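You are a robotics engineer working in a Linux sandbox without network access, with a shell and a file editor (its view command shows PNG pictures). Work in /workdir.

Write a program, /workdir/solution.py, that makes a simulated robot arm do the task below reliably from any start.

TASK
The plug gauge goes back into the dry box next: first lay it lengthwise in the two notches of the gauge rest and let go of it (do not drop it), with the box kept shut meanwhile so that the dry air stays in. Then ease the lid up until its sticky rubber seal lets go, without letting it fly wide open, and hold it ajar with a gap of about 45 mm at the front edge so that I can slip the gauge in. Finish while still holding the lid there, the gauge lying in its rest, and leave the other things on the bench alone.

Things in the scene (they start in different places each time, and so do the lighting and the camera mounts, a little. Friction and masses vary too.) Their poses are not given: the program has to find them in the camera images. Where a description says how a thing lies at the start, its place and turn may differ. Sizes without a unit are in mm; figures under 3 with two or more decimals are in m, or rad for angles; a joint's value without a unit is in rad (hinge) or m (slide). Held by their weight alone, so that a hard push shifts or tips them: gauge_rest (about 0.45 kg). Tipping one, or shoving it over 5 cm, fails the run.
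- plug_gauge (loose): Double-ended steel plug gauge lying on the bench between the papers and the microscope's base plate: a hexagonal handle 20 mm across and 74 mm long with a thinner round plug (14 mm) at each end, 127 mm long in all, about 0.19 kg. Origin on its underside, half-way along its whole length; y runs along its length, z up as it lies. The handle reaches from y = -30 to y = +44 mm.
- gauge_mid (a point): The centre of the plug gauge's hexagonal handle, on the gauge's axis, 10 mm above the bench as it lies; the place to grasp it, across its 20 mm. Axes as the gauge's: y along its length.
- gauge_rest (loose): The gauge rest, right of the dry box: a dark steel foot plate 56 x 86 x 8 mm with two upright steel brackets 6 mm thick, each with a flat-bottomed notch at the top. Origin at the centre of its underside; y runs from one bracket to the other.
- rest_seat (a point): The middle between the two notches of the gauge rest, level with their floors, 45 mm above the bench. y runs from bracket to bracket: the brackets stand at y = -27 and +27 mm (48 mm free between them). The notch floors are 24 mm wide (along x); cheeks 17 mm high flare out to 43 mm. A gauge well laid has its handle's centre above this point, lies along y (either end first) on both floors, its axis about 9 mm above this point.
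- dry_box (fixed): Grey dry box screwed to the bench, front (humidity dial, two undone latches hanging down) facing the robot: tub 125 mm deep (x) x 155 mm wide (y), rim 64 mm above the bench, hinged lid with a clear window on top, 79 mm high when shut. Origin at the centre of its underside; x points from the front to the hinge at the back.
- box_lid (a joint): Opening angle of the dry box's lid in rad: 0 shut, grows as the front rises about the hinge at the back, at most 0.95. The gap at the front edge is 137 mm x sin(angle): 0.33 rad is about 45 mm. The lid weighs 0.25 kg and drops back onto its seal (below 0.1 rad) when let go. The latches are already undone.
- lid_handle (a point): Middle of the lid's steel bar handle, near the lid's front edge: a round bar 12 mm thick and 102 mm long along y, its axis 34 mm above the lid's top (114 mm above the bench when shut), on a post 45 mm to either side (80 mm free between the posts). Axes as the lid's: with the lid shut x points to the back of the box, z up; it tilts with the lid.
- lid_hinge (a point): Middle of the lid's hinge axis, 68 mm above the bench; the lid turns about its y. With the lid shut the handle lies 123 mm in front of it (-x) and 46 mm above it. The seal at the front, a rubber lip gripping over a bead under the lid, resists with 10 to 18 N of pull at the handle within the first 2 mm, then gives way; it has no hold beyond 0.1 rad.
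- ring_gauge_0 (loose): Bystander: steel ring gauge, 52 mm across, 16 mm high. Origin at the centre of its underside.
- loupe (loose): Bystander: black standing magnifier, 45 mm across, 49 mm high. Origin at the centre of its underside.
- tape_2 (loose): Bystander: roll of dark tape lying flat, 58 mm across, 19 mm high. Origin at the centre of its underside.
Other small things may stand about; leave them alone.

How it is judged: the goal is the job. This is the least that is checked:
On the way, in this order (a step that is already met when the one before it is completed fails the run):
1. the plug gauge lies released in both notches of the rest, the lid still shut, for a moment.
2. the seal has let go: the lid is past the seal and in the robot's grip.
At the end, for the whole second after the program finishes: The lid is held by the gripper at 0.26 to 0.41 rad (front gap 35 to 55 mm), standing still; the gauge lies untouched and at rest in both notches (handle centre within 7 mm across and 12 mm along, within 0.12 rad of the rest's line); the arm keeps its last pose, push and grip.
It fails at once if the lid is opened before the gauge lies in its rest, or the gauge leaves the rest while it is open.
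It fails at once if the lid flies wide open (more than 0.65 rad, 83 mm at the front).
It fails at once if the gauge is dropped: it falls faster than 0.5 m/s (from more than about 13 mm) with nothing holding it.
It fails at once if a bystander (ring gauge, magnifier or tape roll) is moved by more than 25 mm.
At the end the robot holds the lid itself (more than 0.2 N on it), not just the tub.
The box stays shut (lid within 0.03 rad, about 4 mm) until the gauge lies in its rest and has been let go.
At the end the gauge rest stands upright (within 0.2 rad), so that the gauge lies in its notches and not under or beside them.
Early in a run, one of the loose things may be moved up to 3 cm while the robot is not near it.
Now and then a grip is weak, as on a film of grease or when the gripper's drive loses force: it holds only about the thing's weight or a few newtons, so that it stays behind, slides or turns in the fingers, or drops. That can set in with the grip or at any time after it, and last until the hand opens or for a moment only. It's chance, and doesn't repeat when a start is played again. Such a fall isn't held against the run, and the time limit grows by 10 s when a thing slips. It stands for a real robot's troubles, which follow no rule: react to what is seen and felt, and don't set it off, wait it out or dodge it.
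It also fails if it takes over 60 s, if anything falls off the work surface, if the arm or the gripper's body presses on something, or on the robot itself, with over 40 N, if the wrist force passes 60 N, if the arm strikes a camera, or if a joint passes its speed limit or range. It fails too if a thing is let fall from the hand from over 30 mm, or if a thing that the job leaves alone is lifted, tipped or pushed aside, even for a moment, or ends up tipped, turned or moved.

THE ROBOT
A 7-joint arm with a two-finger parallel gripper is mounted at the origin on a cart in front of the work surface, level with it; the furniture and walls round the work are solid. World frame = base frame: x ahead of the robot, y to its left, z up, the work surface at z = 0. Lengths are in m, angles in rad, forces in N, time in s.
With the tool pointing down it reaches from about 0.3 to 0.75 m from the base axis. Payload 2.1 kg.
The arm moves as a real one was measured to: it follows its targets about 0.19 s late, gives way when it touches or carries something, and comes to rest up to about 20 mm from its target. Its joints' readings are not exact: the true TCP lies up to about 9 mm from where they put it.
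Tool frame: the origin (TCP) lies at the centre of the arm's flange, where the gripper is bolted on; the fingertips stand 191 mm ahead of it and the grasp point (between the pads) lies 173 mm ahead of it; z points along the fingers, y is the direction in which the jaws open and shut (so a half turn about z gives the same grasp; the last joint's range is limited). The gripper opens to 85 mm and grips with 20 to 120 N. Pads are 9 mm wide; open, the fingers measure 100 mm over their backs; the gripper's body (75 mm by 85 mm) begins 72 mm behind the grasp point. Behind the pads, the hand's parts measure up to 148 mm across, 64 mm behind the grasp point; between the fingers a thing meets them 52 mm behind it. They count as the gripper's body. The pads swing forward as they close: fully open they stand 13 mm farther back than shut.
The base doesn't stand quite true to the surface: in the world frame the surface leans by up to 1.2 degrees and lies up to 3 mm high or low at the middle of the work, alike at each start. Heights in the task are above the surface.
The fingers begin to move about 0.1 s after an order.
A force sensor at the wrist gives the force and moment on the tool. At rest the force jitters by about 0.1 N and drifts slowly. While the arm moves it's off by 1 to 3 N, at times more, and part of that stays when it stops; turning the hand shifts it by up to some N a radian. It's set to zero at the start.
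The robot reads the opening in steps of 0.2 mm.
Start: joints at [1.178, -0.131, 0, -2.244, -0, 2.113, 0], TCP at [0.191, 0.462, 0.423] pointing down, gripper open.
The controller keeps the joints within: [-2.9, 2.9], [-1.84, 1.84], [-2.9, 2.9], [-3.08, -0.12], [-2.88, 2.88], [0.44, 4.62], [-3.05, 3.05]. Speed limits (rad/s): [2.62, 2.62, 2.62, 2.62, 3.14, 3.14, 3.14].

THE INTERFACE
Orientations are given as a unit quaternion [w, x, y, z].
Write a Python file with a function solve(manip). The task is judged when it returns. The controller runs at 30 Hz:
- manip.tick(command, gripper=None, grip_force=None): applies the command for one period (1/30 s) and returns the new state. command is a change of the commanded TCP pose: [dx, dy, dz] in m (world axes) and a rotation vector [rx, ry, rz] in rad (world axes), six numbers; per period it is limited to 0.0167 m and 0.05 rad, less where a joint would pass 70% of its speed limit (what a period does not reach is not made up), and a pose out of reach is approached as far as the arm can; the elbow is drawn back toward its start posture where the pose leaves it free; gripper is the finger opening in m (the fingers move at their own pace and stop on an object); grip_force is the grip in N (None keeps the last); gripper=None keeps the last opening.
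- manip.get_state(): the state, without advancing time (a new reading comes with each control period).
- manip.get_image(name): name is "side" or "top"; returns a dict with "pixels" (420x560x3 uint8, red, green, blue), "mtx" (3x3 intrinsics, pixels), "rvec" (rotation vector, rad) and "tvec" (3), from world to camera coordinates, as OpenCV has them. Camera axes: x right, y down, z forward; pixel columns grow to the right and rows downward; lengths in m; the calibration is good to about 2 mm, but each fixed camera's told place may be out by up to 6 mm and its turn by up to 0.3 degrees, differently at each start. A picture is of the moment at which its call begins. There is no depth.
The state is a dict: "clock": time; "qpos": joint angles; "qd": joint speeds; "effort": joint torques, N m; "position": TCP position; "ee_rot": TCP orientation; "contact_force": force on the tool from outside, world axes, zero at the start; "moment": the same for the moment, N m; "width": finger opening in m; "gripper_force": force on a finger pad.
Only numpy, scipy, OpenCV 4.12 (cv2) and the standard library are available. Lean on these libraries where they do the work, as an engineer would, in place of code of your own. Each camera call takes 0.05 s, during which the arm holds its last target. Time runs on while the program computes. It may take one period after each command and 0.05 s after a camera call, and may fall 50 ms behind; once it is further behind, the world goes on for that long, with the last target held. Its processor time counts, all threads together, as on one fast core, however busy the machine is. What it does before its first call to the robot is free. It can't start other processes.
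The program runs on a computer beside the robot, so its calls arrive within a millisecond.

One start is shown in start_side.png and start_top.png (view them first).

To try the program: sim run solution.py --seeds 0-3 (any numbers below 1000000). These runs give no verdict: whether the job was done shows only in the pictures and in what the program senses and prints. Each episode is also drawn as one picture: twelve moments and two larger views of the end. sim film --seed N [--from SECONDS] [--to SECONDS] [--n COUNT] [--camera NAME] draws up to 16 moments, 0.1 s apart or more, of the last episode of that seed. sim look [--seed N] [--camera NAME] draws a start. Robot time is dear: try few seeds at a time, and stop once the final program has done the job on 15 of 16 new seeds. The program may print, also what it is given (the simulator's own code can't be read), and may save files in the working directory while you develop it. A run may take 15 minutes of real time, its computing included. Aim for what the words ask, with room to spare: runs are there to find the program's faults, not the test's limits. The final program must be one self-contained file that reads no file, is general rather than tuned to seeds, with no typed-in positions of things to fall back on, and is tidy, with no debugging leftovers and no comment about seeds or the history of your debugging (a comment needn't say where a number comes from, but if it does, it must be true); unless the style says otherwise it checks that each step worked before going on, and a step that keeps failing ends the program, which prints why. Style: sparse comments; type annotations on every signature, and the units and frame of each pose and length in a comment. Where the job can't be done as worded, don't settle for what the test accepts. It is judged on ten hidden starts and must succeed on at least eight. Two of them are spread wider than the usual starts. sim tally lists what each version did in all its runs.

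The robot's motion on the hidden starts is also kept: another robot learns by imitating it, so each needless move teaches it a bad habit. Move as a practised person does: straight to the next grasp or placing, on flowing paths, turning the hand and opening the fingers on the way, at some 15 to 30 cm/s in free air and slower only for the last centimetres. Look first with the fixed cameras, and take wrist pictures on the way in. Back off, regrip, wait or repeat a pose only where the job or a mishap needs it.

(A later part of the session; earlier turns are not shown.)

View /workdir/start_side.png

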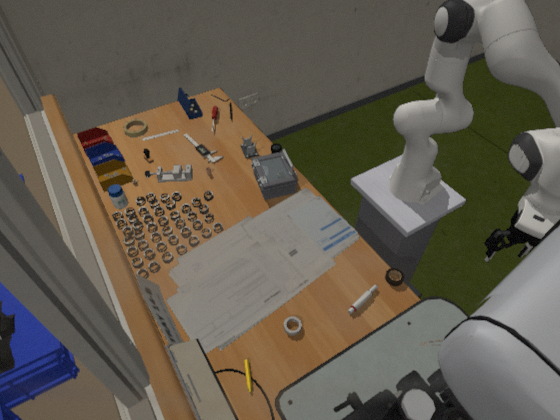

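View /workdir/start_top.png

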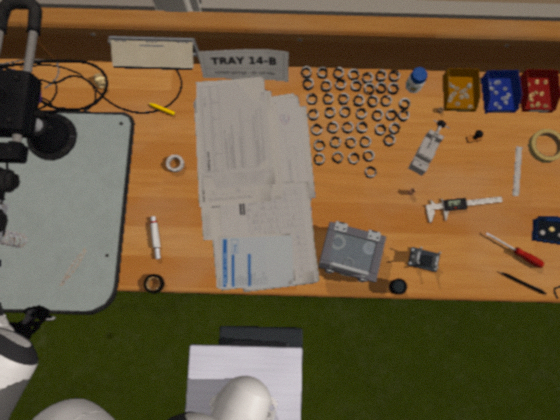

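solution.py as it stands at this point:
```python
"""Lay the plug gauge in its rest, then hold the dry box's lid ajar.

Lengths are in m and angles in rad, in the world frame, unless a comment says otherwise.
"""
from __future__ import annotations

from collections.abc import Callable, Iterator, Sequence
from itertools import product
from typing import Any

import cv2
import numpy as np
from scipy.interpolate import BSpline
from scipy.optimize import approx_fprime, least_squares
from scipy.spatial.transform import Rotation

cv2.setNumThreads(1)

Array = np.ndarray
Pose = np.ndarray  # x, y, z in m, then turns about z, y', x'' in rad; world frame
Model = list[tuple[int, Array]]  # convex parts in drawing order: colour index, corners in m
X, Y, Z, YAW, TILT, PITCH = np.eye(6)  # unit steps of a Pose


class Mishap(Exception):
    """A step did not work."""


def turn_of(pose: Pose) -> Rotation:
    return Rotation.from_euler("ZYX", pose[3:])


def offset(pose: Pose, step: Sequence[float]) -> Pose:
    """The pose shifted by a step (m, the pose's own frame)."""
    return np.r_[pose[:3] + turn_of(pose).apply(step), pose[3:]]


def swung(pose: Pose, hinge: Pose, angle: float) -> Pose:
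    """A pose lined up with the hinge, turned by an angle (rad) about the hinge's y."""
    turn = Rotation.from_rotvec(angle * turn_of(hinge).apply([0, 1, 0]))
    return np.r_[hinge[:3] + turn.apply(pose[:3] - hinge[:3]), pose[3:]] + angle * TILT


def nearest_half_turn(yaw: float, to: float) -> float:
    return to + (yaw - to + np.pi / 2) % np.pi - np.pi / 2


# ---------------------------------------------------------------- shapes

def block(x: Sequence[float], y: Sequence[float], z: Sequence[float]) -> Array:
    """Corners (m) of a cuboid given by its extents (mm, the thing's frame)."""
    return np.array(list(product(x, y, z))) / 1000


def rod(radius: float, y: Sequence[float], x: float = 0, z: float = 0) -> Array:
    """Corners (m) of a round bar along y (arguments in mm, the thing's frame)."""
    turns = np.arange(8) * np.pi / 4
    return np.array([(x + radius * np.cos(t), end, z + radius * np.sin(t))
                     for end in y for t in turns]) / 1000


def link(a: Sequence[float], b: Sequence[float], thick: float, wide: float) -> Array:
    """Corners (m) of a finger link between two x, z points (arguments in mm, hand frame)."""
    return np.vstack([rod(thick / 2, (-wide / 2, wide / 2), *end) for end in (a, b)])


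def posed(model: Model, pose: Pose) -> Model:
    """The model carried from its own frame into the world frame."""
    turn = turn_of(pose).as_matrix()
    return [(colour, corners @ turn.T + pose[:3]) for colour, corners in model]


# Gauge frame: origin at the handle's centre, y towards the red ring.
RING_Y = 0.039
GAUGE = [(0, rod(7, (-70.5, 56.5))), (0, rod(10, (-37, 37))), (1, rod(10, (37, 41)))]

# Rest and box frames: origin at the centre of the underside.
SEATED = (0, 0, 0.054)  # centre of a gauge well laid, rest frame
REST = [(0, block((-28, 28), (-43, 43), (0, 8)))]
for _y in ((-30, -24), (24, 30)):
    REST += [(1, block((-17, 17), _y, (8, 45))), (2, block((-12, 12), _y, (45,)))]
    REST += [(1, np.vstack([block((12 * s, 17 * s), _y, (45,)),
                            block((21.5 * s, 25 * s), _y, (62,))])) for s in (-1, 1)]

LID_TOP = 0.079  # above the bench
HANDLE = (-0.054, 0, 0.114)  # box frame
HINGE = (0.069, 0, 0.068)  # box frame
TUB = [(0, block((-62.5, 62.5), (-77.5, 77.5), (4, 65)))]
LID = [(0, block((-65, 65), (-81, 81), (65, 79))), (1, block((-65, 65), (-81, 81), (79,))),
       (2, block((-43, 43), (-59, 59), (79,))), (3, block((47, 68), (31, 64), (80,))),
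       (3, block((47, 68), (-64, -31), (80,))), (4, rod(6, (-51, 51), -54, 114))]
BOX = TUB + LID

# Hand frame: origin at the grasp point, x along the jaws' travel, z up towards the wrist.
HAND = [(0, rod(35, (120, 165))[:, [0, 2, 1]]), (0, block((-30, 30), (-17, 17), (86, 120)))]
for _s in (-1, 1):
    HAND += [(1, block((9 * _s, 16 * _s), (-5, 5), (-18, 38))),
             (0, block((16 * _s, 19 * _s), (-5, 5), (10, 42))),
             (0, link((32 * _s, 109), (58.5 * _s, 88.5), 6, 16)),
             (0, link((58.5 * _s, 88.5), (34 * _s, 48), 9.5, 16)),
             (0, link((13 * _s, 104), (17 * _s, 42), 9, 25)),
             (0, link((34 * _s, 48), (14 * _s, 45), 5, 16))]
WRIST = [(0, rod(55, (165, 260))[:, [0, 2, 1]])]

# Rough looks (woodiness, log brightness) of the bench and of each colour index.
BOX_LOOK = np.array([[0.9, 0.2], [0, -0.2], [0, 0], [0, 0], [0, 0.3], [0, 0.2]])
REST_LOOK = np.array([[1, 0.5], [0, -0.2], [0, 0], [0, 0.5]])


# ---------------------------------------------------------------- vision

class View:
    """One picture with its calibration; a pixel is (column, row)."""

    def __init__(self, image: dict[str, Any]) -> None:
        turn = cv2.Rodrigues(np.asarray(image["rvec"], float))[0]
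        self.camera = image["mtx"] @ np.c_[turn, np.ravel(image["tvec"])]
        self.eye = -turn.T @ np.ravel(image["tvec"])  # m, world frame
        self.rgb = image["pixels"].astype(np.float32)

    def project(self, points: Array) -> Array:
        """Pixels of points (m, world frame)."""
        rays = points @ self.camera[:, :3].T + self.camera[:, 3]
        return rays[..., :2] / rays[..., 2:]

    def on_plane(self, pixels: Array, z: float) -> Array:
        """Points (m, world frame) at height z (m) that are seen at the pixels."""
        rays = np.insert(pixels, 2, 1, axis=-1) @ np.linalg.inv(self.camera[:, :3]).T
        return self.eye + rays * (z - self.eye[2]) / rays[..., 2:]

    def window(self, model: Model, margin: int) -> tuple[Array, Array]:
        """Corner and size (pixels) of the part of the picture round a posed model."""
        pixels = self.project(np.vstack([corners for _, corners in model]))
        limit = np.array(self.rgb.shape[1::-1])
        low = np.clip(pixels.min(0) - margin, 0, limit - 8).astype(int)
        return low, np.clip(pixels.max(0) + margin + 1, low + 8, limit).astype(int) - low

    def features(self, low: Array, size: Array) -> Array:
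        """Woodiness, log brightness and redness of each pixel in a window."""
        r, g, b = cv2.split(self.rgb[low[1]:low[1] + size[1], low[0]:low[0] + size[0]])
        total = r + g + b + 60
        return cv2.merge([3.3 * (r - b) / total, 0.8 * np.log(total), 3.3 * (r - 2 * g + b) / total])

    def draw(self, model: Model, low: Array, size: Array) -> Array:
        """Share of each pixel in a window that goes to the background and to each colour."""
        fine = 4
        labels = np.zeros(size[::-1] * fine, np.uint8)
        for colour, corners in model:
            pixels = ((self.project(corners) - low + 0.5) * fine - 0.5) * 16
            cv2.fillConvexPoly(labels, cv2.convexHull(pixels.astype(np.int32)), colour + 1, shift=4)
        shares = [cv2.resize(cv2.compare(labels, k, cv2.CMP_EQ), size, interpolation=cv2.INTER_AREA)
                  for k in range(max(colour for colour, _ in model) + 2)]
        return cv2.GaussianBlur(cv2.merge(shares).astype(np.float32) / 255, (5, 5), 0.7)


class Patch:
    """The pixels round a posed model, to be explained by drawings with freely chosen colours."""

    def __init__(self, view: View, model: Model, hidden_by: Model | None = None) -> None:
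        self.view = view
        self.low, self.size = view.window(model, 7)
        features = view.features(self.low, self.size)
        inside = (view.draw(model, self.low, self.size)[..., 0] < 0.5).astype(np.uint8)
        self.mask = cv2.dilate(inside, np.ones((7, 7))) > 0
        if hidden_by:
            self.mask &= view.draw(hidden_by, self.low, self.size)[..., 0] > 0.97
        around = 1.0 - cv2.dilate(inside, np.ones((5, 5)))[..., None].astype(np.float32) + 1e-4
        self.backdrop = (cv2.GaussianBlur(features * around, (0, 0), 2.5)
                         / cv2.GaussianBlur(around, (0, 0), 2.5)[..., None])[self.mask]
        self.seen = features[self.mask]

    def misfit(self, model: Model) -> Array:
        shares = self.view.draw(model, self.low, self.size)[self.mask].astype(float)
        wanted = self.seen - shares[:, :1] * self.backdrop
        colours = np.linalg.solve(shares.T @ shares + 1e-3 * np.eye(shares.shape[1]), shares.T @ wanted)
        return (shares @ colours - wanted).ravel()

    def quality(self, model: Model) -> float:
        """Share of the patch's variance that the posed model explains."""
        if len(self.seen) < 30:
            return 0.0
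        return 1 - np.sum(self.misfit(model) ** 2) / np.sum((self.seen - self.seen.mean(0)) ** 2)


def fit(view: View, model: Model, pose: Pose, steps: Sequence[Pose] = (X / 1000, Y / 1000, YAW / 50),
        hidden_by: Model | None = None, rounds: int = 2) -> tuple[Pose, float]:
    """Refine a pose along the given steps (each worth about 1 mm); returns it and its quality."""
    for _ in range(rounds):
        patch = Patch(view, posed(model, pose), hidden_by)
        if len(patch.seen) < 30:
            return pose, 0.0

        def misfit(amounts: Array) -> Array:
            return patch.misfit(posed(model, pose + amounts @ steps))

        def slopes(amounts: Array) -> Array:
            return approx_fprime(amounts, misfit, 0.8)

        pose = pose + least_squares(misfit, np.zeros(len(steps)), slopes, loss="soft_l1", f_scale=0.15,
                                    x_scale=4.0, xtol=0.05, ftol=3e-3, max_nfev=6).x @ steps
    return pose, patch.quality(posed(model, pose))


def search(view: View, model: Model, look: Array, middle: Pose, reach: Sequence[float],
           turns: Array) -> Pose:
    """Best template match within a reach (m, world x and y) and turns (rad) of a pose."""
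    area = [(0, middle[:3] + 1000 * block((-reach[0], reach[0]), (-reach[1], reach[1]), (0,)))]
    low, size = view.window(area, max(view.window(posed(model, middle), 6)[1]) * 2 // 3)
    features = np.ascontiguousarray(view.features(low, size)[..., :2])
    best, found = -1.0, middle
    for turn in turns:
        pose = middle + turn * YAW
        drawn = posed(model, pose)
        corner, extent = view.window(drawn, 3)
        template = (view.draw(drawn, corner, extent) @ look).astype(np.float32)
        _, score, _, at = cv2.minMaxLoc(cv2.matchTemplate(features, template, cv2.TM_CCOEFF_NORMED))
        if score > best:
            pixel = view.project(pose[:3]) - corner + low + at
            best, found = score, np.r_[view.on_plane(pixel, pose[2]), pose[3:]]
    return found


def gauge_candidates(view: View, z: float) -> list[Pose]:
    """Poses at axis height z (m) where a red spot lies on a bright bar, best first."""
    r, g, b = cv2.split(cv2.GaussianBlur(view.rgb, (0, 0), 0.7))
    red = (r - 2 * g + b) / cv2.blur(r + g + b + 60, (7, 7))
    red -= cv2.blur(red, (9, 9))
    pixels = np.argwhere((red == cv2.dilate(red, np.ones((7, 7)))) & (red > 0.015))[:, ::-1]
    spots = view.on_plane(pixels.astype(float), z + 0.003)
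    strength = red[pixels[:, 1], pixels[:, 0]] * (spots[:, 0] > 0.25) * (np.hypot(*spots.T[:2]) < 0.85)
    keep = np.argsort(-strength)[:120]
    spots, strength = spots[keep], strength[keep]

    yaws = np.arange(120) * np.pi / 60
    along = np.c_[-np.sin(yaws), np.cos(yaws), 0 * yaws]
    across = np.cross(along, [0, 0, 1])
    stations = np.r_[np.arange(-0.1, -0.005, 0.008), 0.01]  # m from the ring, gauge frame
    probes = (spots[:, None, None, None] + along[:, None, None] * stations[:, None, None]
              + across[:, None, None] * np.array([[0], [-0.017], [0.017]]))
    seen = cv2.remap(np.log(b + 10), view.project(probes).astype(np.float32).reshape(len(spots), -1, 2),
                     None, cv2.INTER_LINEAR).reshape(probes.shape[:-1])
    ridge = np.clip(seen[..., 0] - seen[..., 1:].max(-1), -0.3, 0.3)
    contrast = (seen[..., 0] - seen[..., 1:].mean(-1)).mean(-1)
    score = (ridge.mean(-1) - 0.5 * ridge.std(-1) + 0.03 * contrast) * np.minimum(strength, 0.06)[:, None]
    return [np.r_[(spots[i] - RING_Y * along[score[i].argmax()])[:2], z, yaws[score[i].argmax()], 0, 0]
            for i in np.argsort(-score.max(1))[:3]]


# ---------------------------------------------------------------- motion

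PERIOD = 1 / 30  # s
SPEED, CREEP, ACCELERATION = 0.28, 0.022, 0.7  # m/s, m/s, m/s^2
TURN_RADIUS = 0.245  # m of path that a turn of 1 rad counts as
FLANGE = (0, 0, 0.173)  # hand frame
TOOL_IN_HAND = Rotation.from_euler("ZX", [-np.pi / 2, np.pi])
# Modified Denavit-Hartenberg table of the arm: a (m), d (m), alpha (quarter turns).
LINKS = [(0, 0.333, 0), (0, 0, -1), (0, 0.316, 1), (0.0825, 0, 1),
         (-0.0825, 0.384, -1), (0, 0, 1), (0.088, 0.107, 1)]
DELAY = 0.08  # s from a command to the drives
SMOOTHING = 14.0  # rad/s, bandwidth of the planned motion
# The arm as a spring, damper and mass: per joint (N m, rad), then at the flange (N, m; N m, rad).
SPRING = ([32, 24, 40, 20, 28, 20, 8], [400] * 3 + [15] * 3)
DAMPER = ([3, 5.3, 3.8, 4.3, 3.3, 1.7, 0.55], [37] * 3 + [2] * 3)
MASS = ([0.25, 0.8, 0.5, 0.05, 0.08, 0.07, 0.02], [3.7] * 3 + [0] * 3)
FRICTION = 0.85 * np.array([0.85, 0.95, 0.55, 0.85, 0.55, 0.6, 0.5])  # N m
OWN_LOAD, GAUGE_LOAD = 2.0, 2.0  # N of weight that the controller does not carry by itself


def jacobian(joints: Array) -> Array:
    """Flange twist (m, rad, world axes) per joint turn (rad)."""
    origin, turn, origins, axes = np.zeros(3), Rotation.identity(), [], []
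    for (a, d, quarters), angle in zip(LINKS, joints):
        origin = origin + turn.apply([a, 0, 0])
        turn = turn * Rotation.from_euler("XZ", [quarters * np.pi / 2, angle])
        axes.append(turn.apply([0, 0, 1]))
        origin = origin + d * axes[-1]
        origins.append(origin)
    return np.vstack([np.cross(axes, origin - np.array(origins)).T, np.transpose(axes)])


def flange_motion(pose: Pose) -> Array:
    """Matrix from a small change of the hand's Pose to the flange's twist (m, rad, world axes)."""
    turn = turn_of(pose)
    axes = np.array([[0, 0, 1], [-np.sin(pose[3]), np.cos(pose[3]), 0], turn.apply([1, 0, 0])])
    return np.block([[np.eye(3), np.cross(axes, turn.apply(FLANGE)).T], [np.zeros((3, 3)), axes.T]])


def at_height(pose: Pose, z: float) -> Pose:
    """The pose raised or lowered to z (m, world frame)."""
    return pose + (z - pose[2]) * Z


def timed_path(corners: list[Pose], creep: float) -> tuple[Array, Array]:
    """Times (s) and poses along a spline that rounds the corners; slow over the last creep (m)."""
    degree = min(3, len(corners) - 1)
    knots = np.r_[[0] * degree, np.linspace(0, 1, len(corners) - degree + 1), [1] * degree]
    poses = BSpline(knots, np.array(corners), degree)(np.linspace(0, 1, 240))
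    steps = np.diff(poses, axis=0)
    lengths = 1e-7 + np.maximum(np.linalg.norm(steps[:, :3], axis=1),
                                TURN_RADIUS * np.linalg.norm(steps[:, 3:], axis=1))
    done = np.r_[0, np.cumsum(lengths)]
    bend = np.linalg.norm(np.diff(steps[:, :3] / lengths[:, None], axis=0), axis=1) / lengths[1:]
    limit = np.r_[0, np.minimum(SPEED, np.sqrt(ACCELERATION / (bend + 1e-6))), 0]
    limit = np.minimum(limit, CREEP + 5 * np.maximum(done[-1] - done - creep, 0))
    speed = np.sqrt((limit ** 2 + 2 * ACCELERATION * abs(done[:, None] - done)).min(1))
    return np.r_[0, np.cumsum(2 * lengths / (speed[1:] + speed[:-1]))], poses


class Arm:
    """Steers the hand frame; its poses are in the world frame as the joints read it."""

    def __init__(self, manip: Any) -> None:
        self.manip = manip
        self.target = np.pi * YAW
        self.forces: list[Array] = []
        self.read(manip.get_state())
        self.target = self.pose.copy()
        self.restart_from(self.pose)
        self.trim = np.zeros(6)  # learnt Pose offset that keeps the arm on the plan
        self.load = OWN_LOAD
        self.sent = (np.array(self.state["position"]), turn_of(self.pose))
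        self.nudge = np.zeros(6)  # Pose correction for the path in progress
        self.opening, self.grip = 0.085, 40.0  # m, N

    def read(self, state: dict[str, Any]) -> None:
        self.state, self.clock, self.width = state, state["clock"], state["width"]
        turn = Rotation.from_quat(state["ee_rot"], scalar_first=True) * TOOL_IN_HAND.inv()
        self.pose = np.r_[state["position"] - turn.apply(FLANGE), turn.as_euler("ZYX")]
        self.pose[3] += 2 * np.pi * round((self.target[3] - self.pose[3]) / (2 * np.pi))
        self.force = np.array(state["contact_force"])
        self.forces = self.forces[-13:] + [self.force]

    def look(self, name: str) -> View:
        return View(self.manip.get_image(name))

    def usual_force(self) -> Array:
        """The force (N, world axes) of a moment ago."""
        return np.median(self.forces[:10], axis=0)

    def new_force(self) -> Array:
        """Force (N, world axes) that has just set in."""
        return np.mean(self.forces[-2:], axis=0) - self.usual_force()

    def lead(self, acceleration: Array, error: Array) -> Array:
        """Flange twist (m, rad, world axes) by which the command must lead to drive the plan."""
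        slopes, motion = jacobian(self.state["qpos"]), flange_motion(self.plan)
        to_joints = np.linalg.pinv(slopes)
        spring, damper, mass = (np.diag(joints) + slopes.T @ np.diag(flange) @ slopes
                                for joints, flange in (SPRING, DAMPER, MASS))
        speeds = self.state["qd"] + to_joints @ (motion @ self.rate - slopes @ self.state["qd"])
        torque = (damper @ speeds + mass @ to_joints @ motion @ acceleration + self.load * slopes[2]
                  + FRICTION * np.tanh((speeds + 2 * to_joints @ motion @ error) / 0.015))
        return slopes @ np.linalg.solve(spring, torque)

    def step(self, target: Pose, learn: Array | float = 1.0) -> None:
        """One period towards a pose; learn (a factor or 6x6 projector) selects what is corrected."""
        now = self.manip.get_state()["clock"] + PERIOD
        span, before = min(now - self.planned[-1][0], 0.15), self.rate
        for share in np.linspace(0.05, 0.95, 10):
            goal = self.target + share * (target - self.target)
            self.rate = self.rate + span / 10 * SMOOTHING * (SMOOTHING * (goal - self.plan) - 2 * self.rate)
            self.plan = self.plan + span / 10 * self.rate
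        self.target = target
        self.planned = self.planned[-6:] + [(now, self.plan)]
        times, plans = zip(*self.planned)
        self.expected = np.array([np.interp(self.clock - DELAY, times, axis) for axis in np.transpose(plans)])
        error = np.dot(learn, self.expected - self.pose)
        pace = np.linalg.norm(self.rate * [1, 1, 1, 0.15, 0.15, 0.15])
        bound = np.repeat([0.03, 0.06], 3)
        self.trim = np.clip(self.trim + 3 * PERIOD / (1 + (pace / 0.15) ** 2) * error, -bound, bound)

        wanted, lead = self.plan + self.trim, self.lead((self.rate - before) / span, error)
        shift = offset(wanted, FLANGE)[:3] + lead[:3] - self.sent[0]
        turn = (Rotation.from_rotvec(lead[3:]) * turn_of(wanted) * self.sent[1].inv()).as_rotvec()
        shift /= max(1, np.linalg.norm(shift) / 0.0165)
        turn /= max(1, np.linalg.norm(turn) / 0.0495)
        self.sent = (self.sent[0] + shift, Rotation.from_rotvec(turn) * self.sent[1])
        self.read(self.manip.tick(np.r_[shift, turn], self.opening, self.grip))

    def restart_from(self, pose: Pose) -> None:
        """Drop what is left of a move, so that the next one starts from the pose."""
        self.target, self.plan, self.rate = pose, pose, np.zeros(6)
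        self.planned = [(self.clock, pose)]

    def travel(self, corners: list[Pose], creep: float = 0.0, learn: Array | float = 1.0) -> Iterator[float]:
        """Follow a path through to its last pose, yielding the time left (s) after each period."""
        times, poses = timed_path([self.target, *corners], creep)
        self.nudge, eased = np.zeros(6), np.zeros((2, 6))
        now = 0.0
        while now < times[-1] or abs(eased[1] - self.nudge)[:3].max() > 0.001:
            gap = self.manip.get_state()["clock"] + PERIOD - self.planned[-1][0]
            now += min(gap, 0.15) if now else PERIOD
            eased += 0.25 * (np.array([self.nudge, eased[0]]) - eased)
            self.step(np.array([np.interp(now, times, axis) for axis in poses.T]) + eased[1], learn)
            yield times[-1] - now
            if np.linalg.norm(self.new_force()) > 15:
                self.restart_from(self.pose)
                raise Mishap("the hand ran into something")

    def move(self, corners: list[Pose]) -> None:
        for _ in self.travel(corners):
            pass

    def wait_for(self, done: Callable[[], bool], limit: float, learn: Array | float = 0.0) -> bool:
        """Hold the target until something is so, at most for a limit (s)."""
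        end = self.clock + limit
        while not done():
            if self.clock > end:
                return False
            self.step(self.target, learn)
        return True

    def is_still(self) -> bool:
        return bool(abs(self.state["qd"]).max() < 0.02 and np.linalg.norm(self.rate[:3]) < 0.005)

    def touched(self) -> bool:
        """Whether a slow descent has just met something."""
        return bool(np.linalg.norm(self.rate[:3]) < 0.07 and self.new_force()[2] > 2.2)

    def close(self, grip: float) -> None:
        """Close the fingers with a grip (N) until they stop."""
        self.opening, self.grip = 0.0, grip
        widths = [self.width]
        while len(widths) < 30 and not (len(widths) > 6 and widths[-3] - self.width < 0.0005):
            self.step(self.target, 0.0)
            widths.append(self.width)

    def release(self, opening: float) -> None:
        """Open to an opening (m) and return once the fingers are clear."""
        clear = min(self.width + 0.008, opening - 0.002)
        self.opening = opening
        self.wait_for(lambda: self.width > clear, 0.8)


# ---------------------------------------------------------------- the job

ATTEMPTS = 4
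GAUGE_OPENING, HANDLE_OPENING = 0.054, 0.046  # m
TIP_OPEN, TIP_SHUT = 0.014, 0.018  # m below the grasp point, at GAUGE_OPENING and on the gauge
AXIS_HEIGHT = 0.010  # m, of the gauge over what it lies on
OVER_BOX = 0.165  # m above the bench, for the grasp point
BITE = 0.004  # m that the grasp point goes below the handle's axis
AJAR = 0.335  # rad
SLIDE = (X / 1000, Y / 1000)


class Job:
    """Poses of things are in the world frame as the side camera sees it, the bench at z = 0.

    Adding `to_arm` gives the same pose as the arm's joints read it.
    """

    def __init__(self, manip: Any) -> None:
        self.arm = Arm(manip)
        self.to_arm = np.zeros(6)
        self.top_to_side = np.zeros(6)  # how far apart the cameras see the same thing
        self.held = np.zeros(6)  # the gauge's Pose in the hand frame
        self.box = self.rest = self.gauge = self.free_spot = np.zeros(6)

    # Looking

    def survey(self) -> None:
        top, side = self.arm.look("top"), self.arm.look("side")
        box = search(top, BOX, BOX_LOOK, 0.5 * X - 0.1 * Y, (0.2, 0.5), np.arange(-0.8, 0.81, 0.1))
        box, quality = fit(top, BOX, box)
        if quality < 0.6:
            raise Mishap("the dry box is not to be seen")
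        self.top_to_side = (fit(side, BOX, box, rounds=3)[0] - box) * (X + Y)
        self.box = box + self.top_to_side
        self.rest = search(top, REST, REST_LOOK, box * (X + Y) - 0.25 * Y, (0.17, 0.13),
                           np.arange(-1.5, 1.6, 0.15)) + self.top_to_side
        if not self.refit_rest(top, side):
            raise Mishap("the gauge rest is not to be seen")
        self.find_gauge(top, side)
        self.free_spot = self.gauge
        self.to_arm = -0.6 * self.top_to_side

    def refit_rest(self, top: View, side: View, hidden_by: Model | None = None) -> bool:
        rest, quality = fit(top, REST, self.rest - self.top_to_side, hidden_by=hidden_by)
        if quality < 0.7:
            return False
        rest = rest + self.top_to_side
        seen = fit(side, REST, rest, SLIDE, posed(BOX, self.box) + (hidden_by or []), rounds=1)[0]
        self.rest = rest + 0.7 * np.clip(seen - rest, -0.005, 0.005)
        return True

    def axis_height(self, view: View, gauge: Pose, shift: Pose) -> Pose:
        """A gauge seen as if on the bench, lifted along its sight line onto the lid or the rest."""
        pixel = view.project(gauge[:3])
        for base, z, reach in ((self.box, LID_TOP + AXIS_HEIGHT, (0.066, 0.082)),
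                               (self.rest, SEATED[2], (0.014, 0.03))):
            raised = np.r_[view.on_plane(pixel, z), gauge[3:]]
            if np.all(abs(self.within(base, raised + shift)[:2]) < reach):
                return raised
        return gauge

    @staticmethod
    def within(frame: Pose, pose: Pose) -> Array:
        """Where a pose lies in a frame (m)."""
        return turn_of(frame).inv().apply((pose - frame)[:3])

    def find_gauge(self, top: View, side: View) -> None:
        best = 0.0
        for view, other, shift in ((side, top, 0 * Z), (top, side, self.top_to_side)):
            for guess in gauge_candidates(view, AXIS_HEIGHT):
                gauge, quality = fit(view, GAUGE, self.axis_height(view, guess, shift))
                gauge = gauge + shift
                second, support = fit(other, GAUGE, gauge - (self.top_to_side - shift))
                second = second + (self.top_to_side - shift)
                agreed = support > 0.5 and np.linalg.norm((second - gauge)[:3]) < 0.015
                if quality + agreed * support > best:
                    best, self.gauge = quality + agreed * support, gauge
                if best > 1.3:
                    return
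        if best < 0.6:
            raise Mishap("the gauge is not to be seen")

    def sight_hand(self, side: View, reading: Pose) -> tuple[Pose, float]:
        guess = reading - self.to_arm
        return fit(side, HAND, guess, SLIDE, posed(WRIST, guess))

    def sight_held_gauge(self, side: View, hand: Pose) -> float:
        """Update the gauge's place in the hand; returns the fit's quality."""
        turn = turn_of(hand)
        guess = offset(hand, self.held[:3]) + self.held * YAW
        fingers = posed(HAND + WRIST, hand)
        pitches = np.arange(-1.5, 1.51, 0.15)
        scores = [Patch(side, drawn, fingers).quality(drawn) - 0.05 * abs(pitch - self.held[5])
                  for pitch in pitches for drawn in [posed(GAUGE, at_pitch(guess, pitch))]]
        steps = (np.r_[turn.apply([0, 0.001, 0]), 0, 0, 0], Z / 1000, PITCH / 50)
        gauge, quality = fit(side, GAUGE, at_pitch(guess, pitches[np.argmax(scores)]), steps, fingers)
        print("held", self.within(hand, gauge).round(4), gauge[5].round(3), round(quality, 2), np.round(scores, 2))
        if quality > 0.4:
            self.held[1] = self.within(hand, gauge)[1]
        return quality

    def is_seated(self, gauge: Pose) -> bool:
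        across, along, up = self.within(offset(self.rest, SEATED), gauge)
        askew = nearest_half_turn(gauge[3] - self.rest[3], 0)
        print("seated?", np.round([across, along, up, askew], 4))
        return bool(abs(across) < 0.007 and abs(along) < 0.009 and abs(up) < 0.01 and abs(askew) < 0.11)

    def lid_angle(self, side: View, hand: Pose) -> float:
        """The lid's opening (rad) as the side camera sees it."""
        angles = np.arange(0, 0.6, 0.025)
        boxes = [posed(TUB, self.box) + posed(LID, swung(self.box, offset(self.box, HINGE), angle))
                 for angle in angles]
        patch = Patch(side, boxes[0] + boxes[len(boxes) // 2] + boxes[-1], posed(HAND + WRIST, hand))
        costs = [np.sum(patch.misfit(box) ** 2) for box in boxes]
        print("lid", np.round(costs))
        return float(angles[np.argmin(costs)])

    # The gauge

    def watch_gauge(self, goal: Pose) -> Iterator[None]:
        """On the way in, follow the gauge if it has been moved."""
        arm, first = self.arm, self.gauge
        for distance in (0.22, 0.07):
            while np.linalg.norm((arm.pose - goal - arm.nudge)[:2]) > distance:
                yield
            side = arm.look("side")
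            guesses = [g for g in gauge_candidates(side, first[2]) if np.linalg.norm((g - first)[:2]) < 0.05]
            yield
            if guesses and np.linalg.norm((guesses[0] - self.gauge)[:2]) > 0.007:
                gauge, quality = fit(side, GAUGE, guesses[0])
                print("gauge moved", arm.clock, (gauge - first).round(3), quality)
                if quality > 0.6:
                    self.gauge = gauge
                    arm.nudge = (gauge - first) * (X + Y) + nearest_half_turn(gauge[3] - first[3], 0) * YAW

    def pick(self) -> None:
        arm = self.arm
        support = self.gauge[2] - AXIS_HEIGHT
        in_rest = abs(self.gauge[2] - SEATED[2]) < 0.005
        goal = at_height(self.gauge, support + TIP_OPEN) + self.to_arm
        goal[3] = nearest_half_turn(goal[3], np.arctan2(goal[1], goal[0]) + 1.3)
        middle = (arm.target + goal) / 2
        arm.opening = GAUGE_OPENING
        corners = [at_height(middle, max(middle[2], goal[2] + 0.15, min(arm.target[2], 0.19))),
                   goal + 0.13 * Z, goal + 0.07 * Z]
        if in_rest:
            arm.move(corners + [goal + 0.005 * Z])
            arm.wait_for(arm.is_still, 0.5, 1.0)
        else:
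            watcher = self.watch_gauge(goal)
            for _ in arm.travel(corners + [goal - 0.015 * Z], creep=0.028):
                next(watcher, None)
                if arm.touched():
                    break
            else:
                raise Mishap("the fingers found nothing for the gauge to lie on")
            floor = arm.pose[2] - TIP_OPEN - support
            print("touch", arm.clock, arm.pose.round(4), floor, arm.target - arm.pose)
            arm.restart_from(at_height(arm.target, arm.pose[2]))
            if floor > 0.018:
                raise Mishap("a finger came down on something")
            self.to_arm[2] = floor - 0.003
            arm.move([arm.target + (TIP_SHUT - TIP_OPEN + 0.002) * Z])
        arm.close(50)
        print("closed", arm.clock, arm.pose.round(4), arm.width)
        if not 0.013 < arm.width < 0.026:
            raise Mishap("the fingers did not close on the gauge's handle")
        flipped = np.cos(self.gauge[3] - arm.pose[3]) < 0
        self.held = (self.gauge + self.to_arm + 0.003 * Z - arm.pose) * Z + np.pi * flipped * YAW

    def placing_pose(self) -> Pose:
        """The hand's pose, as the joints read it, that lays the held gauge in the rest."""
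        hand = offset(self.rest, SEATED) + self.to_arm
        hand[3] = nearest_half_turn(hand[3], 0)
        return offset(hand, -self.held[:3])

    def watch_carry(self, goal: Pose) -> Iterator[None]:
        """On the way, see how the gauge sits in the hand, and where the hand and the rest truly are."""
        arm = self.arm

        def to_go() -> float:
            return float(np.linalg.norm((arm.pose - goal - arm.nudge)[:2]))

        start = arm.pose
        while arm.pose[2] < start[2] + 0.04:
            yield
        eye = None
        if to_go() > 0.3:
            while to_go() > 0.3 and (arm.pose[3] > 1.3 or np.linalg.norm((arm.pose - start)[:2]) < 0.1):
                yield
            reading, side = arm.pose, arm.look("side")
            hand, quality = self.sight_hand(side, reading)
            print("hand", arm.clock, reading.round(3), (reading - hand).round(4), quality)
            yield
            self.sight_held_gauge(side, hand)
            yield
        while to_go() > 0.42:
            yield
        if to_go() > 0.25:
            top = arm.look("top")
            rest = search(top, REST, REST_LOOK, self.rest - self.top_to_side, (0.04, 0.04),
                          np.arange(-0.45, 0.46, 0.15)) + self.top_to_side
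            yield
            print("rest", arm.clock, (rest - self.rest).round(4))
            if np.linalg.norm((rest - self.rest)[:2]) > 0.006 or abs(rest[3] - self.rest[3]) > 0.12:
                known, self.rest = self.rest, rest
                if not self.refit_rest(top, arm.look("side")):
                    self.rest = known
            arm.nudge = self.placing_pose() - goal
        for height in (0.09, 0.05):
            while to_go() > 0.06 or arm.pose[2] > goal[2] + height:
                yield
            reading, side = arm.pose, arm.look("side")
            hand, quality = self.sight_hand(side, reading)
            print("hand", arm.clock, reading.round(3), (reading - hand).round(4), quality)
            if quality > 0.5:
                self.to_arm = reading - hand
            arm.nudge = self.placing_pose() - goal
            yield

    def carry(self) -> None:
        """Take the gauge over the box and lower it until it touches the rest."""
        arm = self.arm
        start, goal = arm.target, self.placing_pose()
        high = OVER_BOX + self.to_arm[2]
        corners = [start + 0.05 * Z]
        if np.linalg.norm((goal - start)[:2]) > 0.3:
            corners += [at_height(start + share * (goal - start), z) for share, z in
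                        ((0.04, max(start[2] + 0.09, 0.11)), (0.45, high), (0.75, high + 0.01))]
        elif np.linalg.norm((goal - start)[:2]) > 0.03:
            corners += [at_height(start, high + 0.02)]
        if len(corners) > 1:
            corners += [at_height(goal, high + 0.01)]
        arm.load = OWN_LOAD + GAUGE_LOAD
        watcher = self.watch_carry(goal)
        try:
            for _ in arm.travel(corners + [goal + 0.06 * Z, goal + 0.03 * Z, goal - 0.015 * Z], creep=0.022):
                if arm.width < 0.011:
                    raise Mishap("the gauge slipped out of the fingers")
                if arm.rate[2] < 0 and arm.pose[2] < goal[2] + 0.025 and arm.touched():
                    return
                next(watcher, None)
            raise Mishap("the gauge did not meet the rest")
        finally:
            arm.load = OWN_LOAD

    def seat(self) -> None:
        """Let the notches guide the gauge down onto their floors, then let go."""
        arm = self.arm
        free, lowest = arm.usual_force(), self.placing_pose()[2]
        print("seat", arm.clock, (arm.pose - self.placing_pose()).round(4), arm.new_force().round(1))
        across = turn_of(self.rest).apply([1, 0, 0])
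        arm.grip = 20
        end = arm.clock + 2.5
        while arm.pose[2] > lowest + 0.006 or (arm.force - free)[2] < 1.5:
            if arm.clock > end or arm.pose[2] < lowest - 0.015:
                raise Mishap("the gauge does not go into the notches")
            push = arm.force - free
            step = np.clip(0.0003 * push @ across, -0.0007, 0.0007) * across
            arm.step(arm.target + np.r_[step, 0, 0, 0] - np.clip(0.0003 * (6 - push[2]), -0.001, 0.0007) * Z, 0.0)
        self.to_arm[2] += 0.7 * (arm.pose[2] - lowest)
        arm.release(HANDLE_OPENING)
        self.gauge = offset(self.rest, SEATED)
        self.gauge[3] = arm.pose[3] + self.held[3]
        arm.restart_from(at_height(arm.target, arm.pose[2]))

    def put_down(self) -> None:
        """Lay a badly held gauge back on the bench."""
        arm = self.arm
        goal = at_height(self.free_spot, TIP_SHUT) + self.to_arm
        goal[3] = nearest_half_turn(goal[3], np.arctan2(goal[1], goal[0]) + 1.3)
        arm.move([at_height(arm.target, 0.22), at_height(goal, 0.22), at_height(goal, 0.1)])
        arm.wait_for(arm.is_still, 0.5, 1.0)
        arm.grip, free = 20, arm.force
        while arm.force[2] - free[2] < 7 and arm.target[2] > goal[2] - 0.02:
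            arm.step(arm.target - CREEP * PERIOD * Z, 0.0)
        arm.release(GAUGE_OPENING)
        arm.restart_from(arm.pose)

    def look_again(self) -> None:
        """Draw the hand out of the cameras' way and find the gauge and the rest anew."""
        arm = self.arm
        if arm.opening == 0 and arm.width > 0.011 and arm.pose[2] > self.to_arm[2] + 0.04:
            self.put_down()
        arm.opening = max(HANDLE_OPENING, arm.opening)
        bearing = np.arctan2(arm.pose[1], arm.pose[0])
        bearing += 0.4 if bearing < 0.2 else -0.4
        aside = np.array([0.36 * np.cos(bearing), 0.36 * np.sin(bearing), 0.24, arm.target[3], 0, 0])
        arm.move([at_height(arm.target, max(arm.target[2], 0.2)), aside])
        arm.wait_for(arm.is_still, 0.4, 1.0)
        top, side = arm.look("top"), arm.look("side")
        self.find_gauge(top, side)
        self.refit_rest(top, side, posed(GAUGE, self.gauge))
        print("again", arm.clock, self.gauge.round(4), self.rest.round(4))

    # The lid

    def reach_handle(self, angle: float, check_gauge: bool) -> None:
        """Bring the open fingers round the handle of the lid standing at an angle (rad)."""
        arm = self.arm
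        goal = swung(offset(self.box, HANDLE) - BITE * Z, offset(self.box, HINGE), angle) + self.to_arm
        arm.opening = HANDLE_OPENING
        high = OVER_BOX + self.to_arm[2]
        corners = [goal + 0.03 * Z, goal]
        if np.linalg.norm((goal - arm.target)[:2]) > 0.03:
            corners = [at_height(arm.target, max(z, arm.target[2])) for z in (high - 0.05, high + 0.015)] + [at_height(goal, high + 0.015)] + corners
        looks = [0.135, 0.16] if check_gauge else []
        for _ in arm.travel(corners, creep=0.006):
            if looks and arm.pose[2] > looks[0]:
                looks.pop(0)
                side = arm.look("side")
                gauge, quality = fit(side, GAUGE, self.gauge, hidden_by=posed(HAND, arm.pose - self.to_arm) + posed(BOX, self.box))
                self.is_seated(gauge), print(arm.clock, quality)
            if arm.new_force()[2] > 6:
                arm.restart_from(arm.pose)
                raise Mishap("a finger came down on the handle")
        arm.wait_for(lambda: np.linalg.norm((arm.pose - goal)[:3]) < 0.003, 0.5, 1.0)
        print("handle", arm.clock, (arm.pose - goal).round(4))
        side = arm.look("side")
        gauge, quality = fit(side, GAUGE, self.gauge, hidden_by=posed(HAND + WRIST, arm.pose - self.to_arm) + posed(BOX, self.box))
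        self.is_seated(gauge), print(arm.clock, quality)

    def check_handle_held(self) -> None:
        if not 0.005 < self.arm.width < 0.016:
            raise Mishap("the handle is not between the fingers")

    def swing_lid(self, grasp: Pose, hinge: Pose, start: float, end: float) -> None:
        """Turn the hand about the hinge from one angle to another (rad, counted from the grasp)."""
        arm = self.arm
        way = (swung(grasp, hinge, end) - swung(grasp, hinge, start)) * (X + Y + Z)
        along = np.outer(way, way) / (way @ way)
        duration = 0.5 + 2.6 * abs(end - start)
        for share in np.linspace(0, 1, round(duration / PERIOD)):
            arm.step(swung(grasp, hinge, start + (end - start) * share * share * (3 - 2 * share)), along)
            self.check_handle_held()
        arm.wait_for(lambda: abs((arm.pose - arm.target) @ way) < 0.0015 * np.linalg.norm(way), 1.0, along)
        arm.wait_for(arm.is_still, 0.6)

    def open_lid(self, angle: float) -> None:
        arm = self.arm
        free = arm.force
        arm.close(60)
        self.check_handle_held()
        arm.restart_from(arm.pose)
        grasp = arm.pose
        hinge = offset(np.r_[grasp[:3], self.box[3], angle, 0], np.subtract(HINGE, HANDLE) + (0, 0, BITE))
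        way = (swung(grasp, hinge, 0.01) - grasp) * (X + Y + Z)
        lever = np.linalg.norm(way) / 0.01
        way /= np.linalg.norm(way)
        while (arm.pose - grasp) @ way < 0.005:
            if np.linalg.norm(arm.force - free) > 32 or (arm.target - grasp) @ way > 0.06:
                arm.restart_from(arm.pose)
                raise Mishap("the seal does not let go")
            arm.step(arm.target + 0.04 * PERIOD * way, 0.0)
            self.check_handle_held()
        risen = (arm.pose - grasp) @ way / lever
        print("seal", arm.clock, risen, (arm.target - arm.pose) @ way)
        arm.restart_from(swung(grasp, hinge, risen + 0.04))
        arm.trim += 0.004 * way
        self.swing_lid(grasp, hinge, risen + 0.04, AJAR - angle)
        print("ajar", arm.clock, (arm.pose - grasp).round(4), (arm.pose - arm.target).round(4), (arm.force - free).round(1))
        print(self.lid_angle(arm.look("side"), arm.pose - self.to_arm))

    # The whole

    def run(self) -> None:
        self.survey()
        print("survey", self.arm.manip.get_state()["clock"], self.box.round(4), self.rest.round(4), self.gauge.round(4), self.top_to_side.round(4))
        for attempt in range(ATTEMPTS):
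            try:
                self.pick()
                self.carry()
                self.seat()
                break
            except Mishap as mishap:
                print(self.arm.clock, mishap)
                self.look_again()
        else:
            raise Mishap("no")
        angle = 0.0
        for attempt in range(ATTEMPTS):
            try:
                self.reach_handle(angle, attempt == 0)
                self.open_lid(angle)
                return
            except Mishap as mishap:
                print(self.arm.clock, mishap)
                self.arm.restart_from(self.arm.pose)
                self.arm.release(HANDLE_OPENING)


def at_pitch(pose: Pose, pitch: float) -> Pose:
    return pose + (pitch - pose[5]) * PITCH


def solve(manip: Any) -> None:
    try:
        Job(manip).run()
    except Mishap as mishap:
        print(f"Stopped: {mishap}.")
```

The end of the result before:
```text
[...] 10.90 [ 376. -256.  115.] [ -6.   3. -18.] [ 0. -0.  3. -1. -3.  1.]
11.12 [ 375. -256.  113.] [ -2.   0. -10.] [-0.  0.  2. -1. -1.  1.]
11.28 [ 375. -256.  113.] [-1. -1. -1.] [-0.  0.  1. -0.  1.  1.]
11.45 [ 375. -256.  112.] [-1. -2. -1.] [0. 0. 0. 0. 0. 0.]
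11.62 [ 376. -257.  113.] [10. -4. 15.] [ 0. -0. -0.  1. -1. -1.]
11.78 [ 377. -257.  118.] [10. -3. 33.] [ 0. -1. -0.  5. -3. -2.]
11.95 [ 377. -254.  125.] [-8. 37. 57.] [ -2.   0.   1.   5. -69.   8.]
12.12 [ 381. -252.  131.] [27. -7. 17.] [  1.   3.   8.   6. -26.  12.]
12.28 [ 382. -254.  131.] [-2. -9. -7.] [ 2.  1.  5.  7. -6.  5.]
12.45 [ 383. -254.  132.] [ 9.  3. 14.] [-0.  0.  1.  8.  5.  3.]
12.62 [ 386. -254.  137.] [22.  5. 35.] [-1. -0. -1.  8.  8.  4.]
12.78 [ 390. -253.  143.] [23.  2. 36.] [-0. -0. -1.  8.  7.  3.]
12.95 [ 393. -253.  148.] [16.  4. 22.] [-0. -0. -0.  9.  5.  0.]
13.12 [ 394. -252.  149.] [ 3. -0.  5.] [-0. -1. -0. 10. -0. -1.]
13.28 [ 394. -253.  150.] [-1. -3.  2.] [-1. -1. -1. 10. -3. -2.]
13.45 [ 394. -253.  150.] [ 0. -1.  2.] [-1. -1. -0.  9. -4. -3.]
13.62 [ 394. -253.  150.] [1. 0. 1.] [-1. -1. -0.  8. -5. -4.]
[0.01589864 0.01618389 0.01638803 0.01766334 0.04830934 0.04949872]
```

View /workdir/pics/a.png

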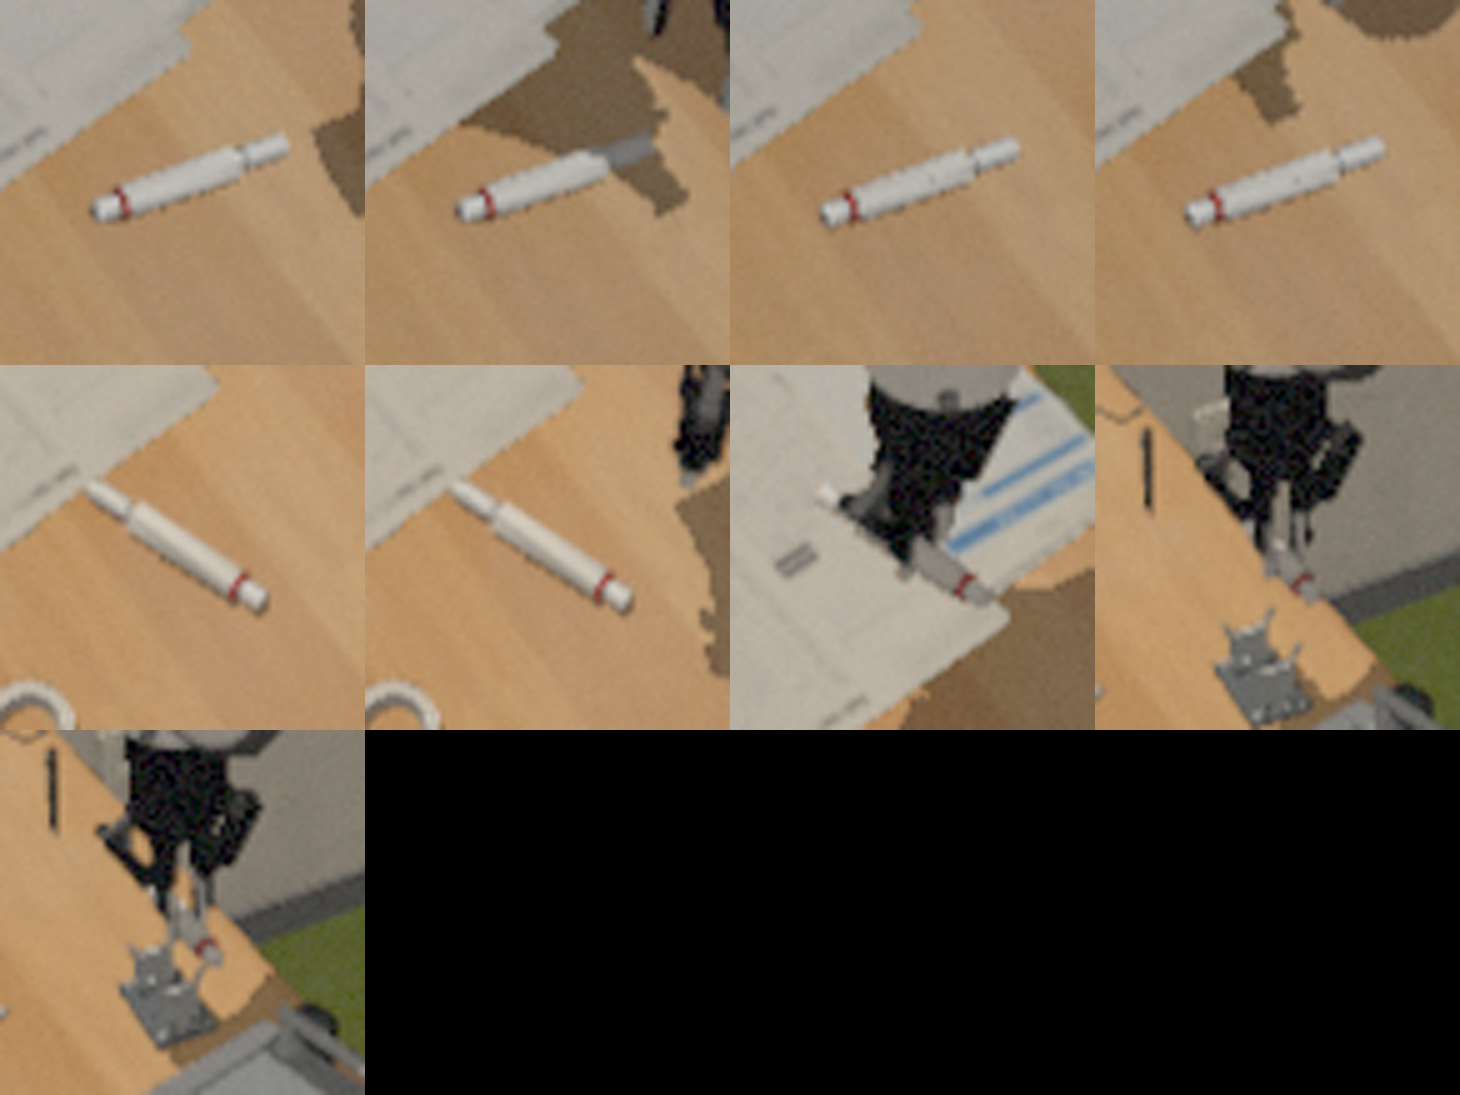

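```bash
cd /workdir/dev; python3 - <<'E'
s=open('p1.py').read()
s=s.replace('''    def draw(self''','''    def redness(self) -> Array:
        """How much redder each pixel is than its surroundings; wood and grey count alike."""
        r, g, b = cv2.split(cv2.GaussianBlur(self.rgb, (0, 0), 0.7))
        red = (r - 2 * g + b) / cv2.blur(r + g + b + 60, (7, 7))
        return red - cv2.blur(red, (9, 9))

    def draw(self''')
s=s.replace('''    r, g, b = cv2.split(cv2.GaussianBlur(view.rgb, (0, 0), 0.7))
    red = (r - 2 * g + b) / cv2.blur(r + g + b + 60, (7, 7))
    red -= cv2.blur(red, (9, 9))
''','''    red = view.redness()
''').replace("cv2.remap(np.log(b + 10),","cv2.remap(blue,").replace("    seen = cv2.remap","    blue = np.log(cv2.GaussianBlur(view.rgb[..., 2], (0, 0), 0.7) + 10)\n    seen = cv2.remap")
s+='''

def ring_in_hand(view: View, hand: Pose, end: float) -> Array | None:
    """Centre (m, hand frame) of the red ring on the hand's +y or -y side, seen from about broadside."""
    sight = turn_of(hand).inv().apply(view.eye - hand[:3]) * [1, 0, 1]
    facing = 0.008 * sight / np.linalg.norm(sight)  # m, from the axis to the ring's visible half
    places = np.stack(np.meshgrid(0, end * np.arange(0.008, 0.07, 0.001), np.arange(-0.06, 0.04, 0.001)), -1)[:, 0]
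    pixels = view.project(posed([(0, places + facing)], hand)[0][1]).astype(np.float32)
    red = cv2.GaussianBlur(cv2.remap(view.redness(), pixels, None, cv2.INTER_LINEAR), (0, 0), 3.5, sigmaY=1.5)
    print("ring", red.max().round(3), np.sort(red[red == cv2.dilate(red, np.ones((15, 15)))])[-3:].round(3))
    if red.max() < 0.02:
        return None
    near = np.linalg.norm(places - places[np.unravel_index(red.argmax(), red.shape)], axis=-1) < 0.012
    return np.average(places[near], axis=0, weights=np.maximum(red[near] - red.max() / 2, 0))
'''
open('p1.py','w').write(s)
s=open('p2.py').read()
a=s.index('    def sight_held_gauge');b=s.index('    def is_seated')
s=s[:a]+'''    def sight_held_gauge(self, side: View, hand: Pose) -> None:
        end = np.cos(self.held[3])
        ring = ring_in_hand(side, hand, end)
        if ring is None:
            return
        _, out, up = ring - self.held[2] * Z[:3]
        self.held[1] = end * (np.hypot(out, up) - RING_Y)
        print("held", self.held.round(4), ring.round(4), np.arctan2(up, abs(out)))

'''+s[b:]
s=s.replace("np.arctan2(goal[1], goal[0]) + 1.3)","np.arctan2(goal[1], goal[0]) + 1.6)")
s=s.replace("while to_go() > 0.3 and (arm.pose[3] > 1.3 or np.linalg.norm((arm.pose - start)[:2]) < 0.1):","while to_go() > 0.2 and arm.pose[3] > np.arctan2(*(self.eye - arm.pose[:3])[1::-1]) + 0.1:")
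s=s.replace("        eye = None\n","").replace('''arm.look("side")
        box =''','''arm.look("side")
        self.eye = side.eye
        box =''')
a=s.index('        while (arm.pose - grasp) @ way < 0.005');b=s.index('        print("ajar"')
s=s[:a]+'''        pull, risen = 0.0, 0.0  # m along the way, rad
        while risen < 0.04:
            if np.linalg.norm(arm.force - free) > 32 or pull > 0.05:
                raise Mishap("the seal does not let go")
            pull += 0.035 * PERIOD
            arm.step(grasp + pull * way + risen * TILT, 0.0)
            self.check_handle_held()
            risen = (arm.pose - grasp) @ way / lever
        print("seal", arm.clock, risen, (arm.target - arm.pose) @ way)
        ahead = swung(grasp, hinge, risen + 0.02)
        arm.trim += 0.3 * ((arm.plan - ahead) @ way) * way
        arm.restart_from(ahead)
        self.swing_lid(grasp, hinge, risen + 0.02, AJAR - angle)
'''+s[b:]
open('p2.py','w').write(s)
E
cat p1.py p2.py > ../solution.py; sed -i 's/max(-8,/max(-12,/' fake.py; python3 fake.py 0 1 | awk '/^[0-9]/ && NR%2==0'
```

```text
9.250000000000115 0.7197892146983924
9.400000000000107 0.7400030117756811
0.17 [191. 461. 249.] [-2. -5. -7.] [-0. -0. -1. -0. -0.  2.]
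0.50 [203. 454. 245.] [102. -62. -32.] [-1.  0. -0. -3. -2.  4.]
0.83 [263. 411. 225.] [ 210. -160.  -70.] [ 2. -2. -1. -3. -1.  1.]
1.17 [333. 360. 202.] [ 216. -153.  -77.] [-1. -2.  1. -2. -2. -4.]
1.55 [413. 304. 174.] [ 226. -146.  -76.] [-6.  1.  2. -4. -2. -0.]
1.93 [498. 244. 132.] [ 173. -125. -142.] [ 0. -2.  1. -1. -2.  4.]
2.27 [526. 226.  68.] [  26.  -26. -212.] [-1.  1. -0.  3. -3.  2.]
2.60 [530. 224.  31.] [ 12.  10. -39.] [-1. -0. -2. -0. -2.  0.]
2.93 [532. 223.  25.] [  1.  -5. -19.] [ 1.  0.  2.  5.  1. -4.]
3.27 [531. 223.  16.] [ -3.   1. -30.] [ 0. -0.  1.  1.  0. -0.]
3.60 [532. 224.  17.] [ 8.  2. 36.] [ 1.  1. -2. -0.  3. -1.]
3.93 [533. 224.  21.] [-1. -1. -1.] [ 2.  1. -1.  2.  6. -2.]
4.27 [532. 223.  41.] [  0.  -8. 152.] [ 1.  1.  0. -1.  0. -0.]
4.60 [528. 185.  97.] [ -32. -205.  124.] [ 4. -3.  5. -6. -0.  4.]
4.93 [513. 115. 122.] [ -48. -204.   53.] [  2.  -5.   2. -11.   2.   6.]
5.27 [498.  44. 138.] [ -43. -218.   44.] [ 0. -3.  1. -9.  0.  1.]
5.60 [484. -27. 150.] [ -42. -208.   32.] [-0. -0.  0. -6. -2. -1.]
5.93 [ 469. -100.  159.] [ -48. -217.   20.] [-1. -0. -0. -5. -4. -2.]
6.27 [ 455. -172.  167.] [ -44. -222.   24.] [-2.  1. -0. -3. -6. -3.]
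6.65 [ 438. -257.  172.] [ -42. -221.    9.] [-2.  1.  1. -4. -6. -1.]
6.98 [ 425. -329.  174.] [ -48. -238.    4.] [-2.  2.  1.  3. -3.  1.]
7.32 [ 411. -405.  171.] [ -38. -218.  -22.] [ -2.  -1.   1. -11.   5.  -1.]
7.65 [ 402. -455.  149.] [ -14.  -69. -114.] [-1.  1.  0. -2.  5. -1.]
8.08 [ 401. -462.   83.] [ -4. -10. -99.] [ 0.  4. -2.  5.  6.  4.]
8.42 [ 401. -465.   67.] [ -2.  -6. -18.] [-0.  1. -1.  0.  2. -0.]
8.75 [ 401. -467.   65.] [ 4. -2. 10.] [-0. -1. -1. -4. -1. -1.]
9.08 [ 401. -466.  104.] [  0.  19. 218.] [ 0. -2.  0.  8. -4. -4.]
9.52 [ 394. -419.  173.] [-46. 222.  70.] [ 0. -7.  5. -2.  0. -1.]
9.85 [ 383. -323.  175.] [-24. 314. -32.] [-2. -1.  0. -1. 13.  6.]
10.18 [ 376. -265.  147.] [  -9.   74. -122.] [-1. -0. -2.  6. -2.  3.]
10.52 [ 377. -255.  122.] [  4.   7. -32.] [ 1.  1. -0. -1. -0. -0.]
10.85 [ 376. -257.  115.] [ -3.  -4. -18.] [ 1. -0.  2. -1. -2.  0.]
11.23 [ 376. -257.  113.] [-1. -1. -1.] [ 0. -0.  1. -0.  1.  0.]
11.57 [ 376. -257.  114.] [12. -4. 17.] [-0. -0. -1.  0. -1. -1.]
11.90 [ 379. -256.  123.] [ 1. 29. 20.] [  0.  -1.   2.   6. -45.   2.]
12.23 [ 380. -256.  124.] [ 9. -2.  9.] [ -1.   0.   0.   6. -11.   5.]
12.57 [ 386. -255.  135.] [25.  4. 44.] [-0. -0. -2.  8. -4.  4.]
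12.90 [ 394. -254.  147.] [18.  2. 27.] [ 1. -1.  0.  7. -3.  2.]
13.23 [ 396. -253.  150.] [-2. -2.  0.] [ 1. -1. -0. 11. -3. -1.]
13.57 [ 396. -254.  151.] [ 1. -0.  2.] [ 0. -2. -0.  9. -5. -3.]
```

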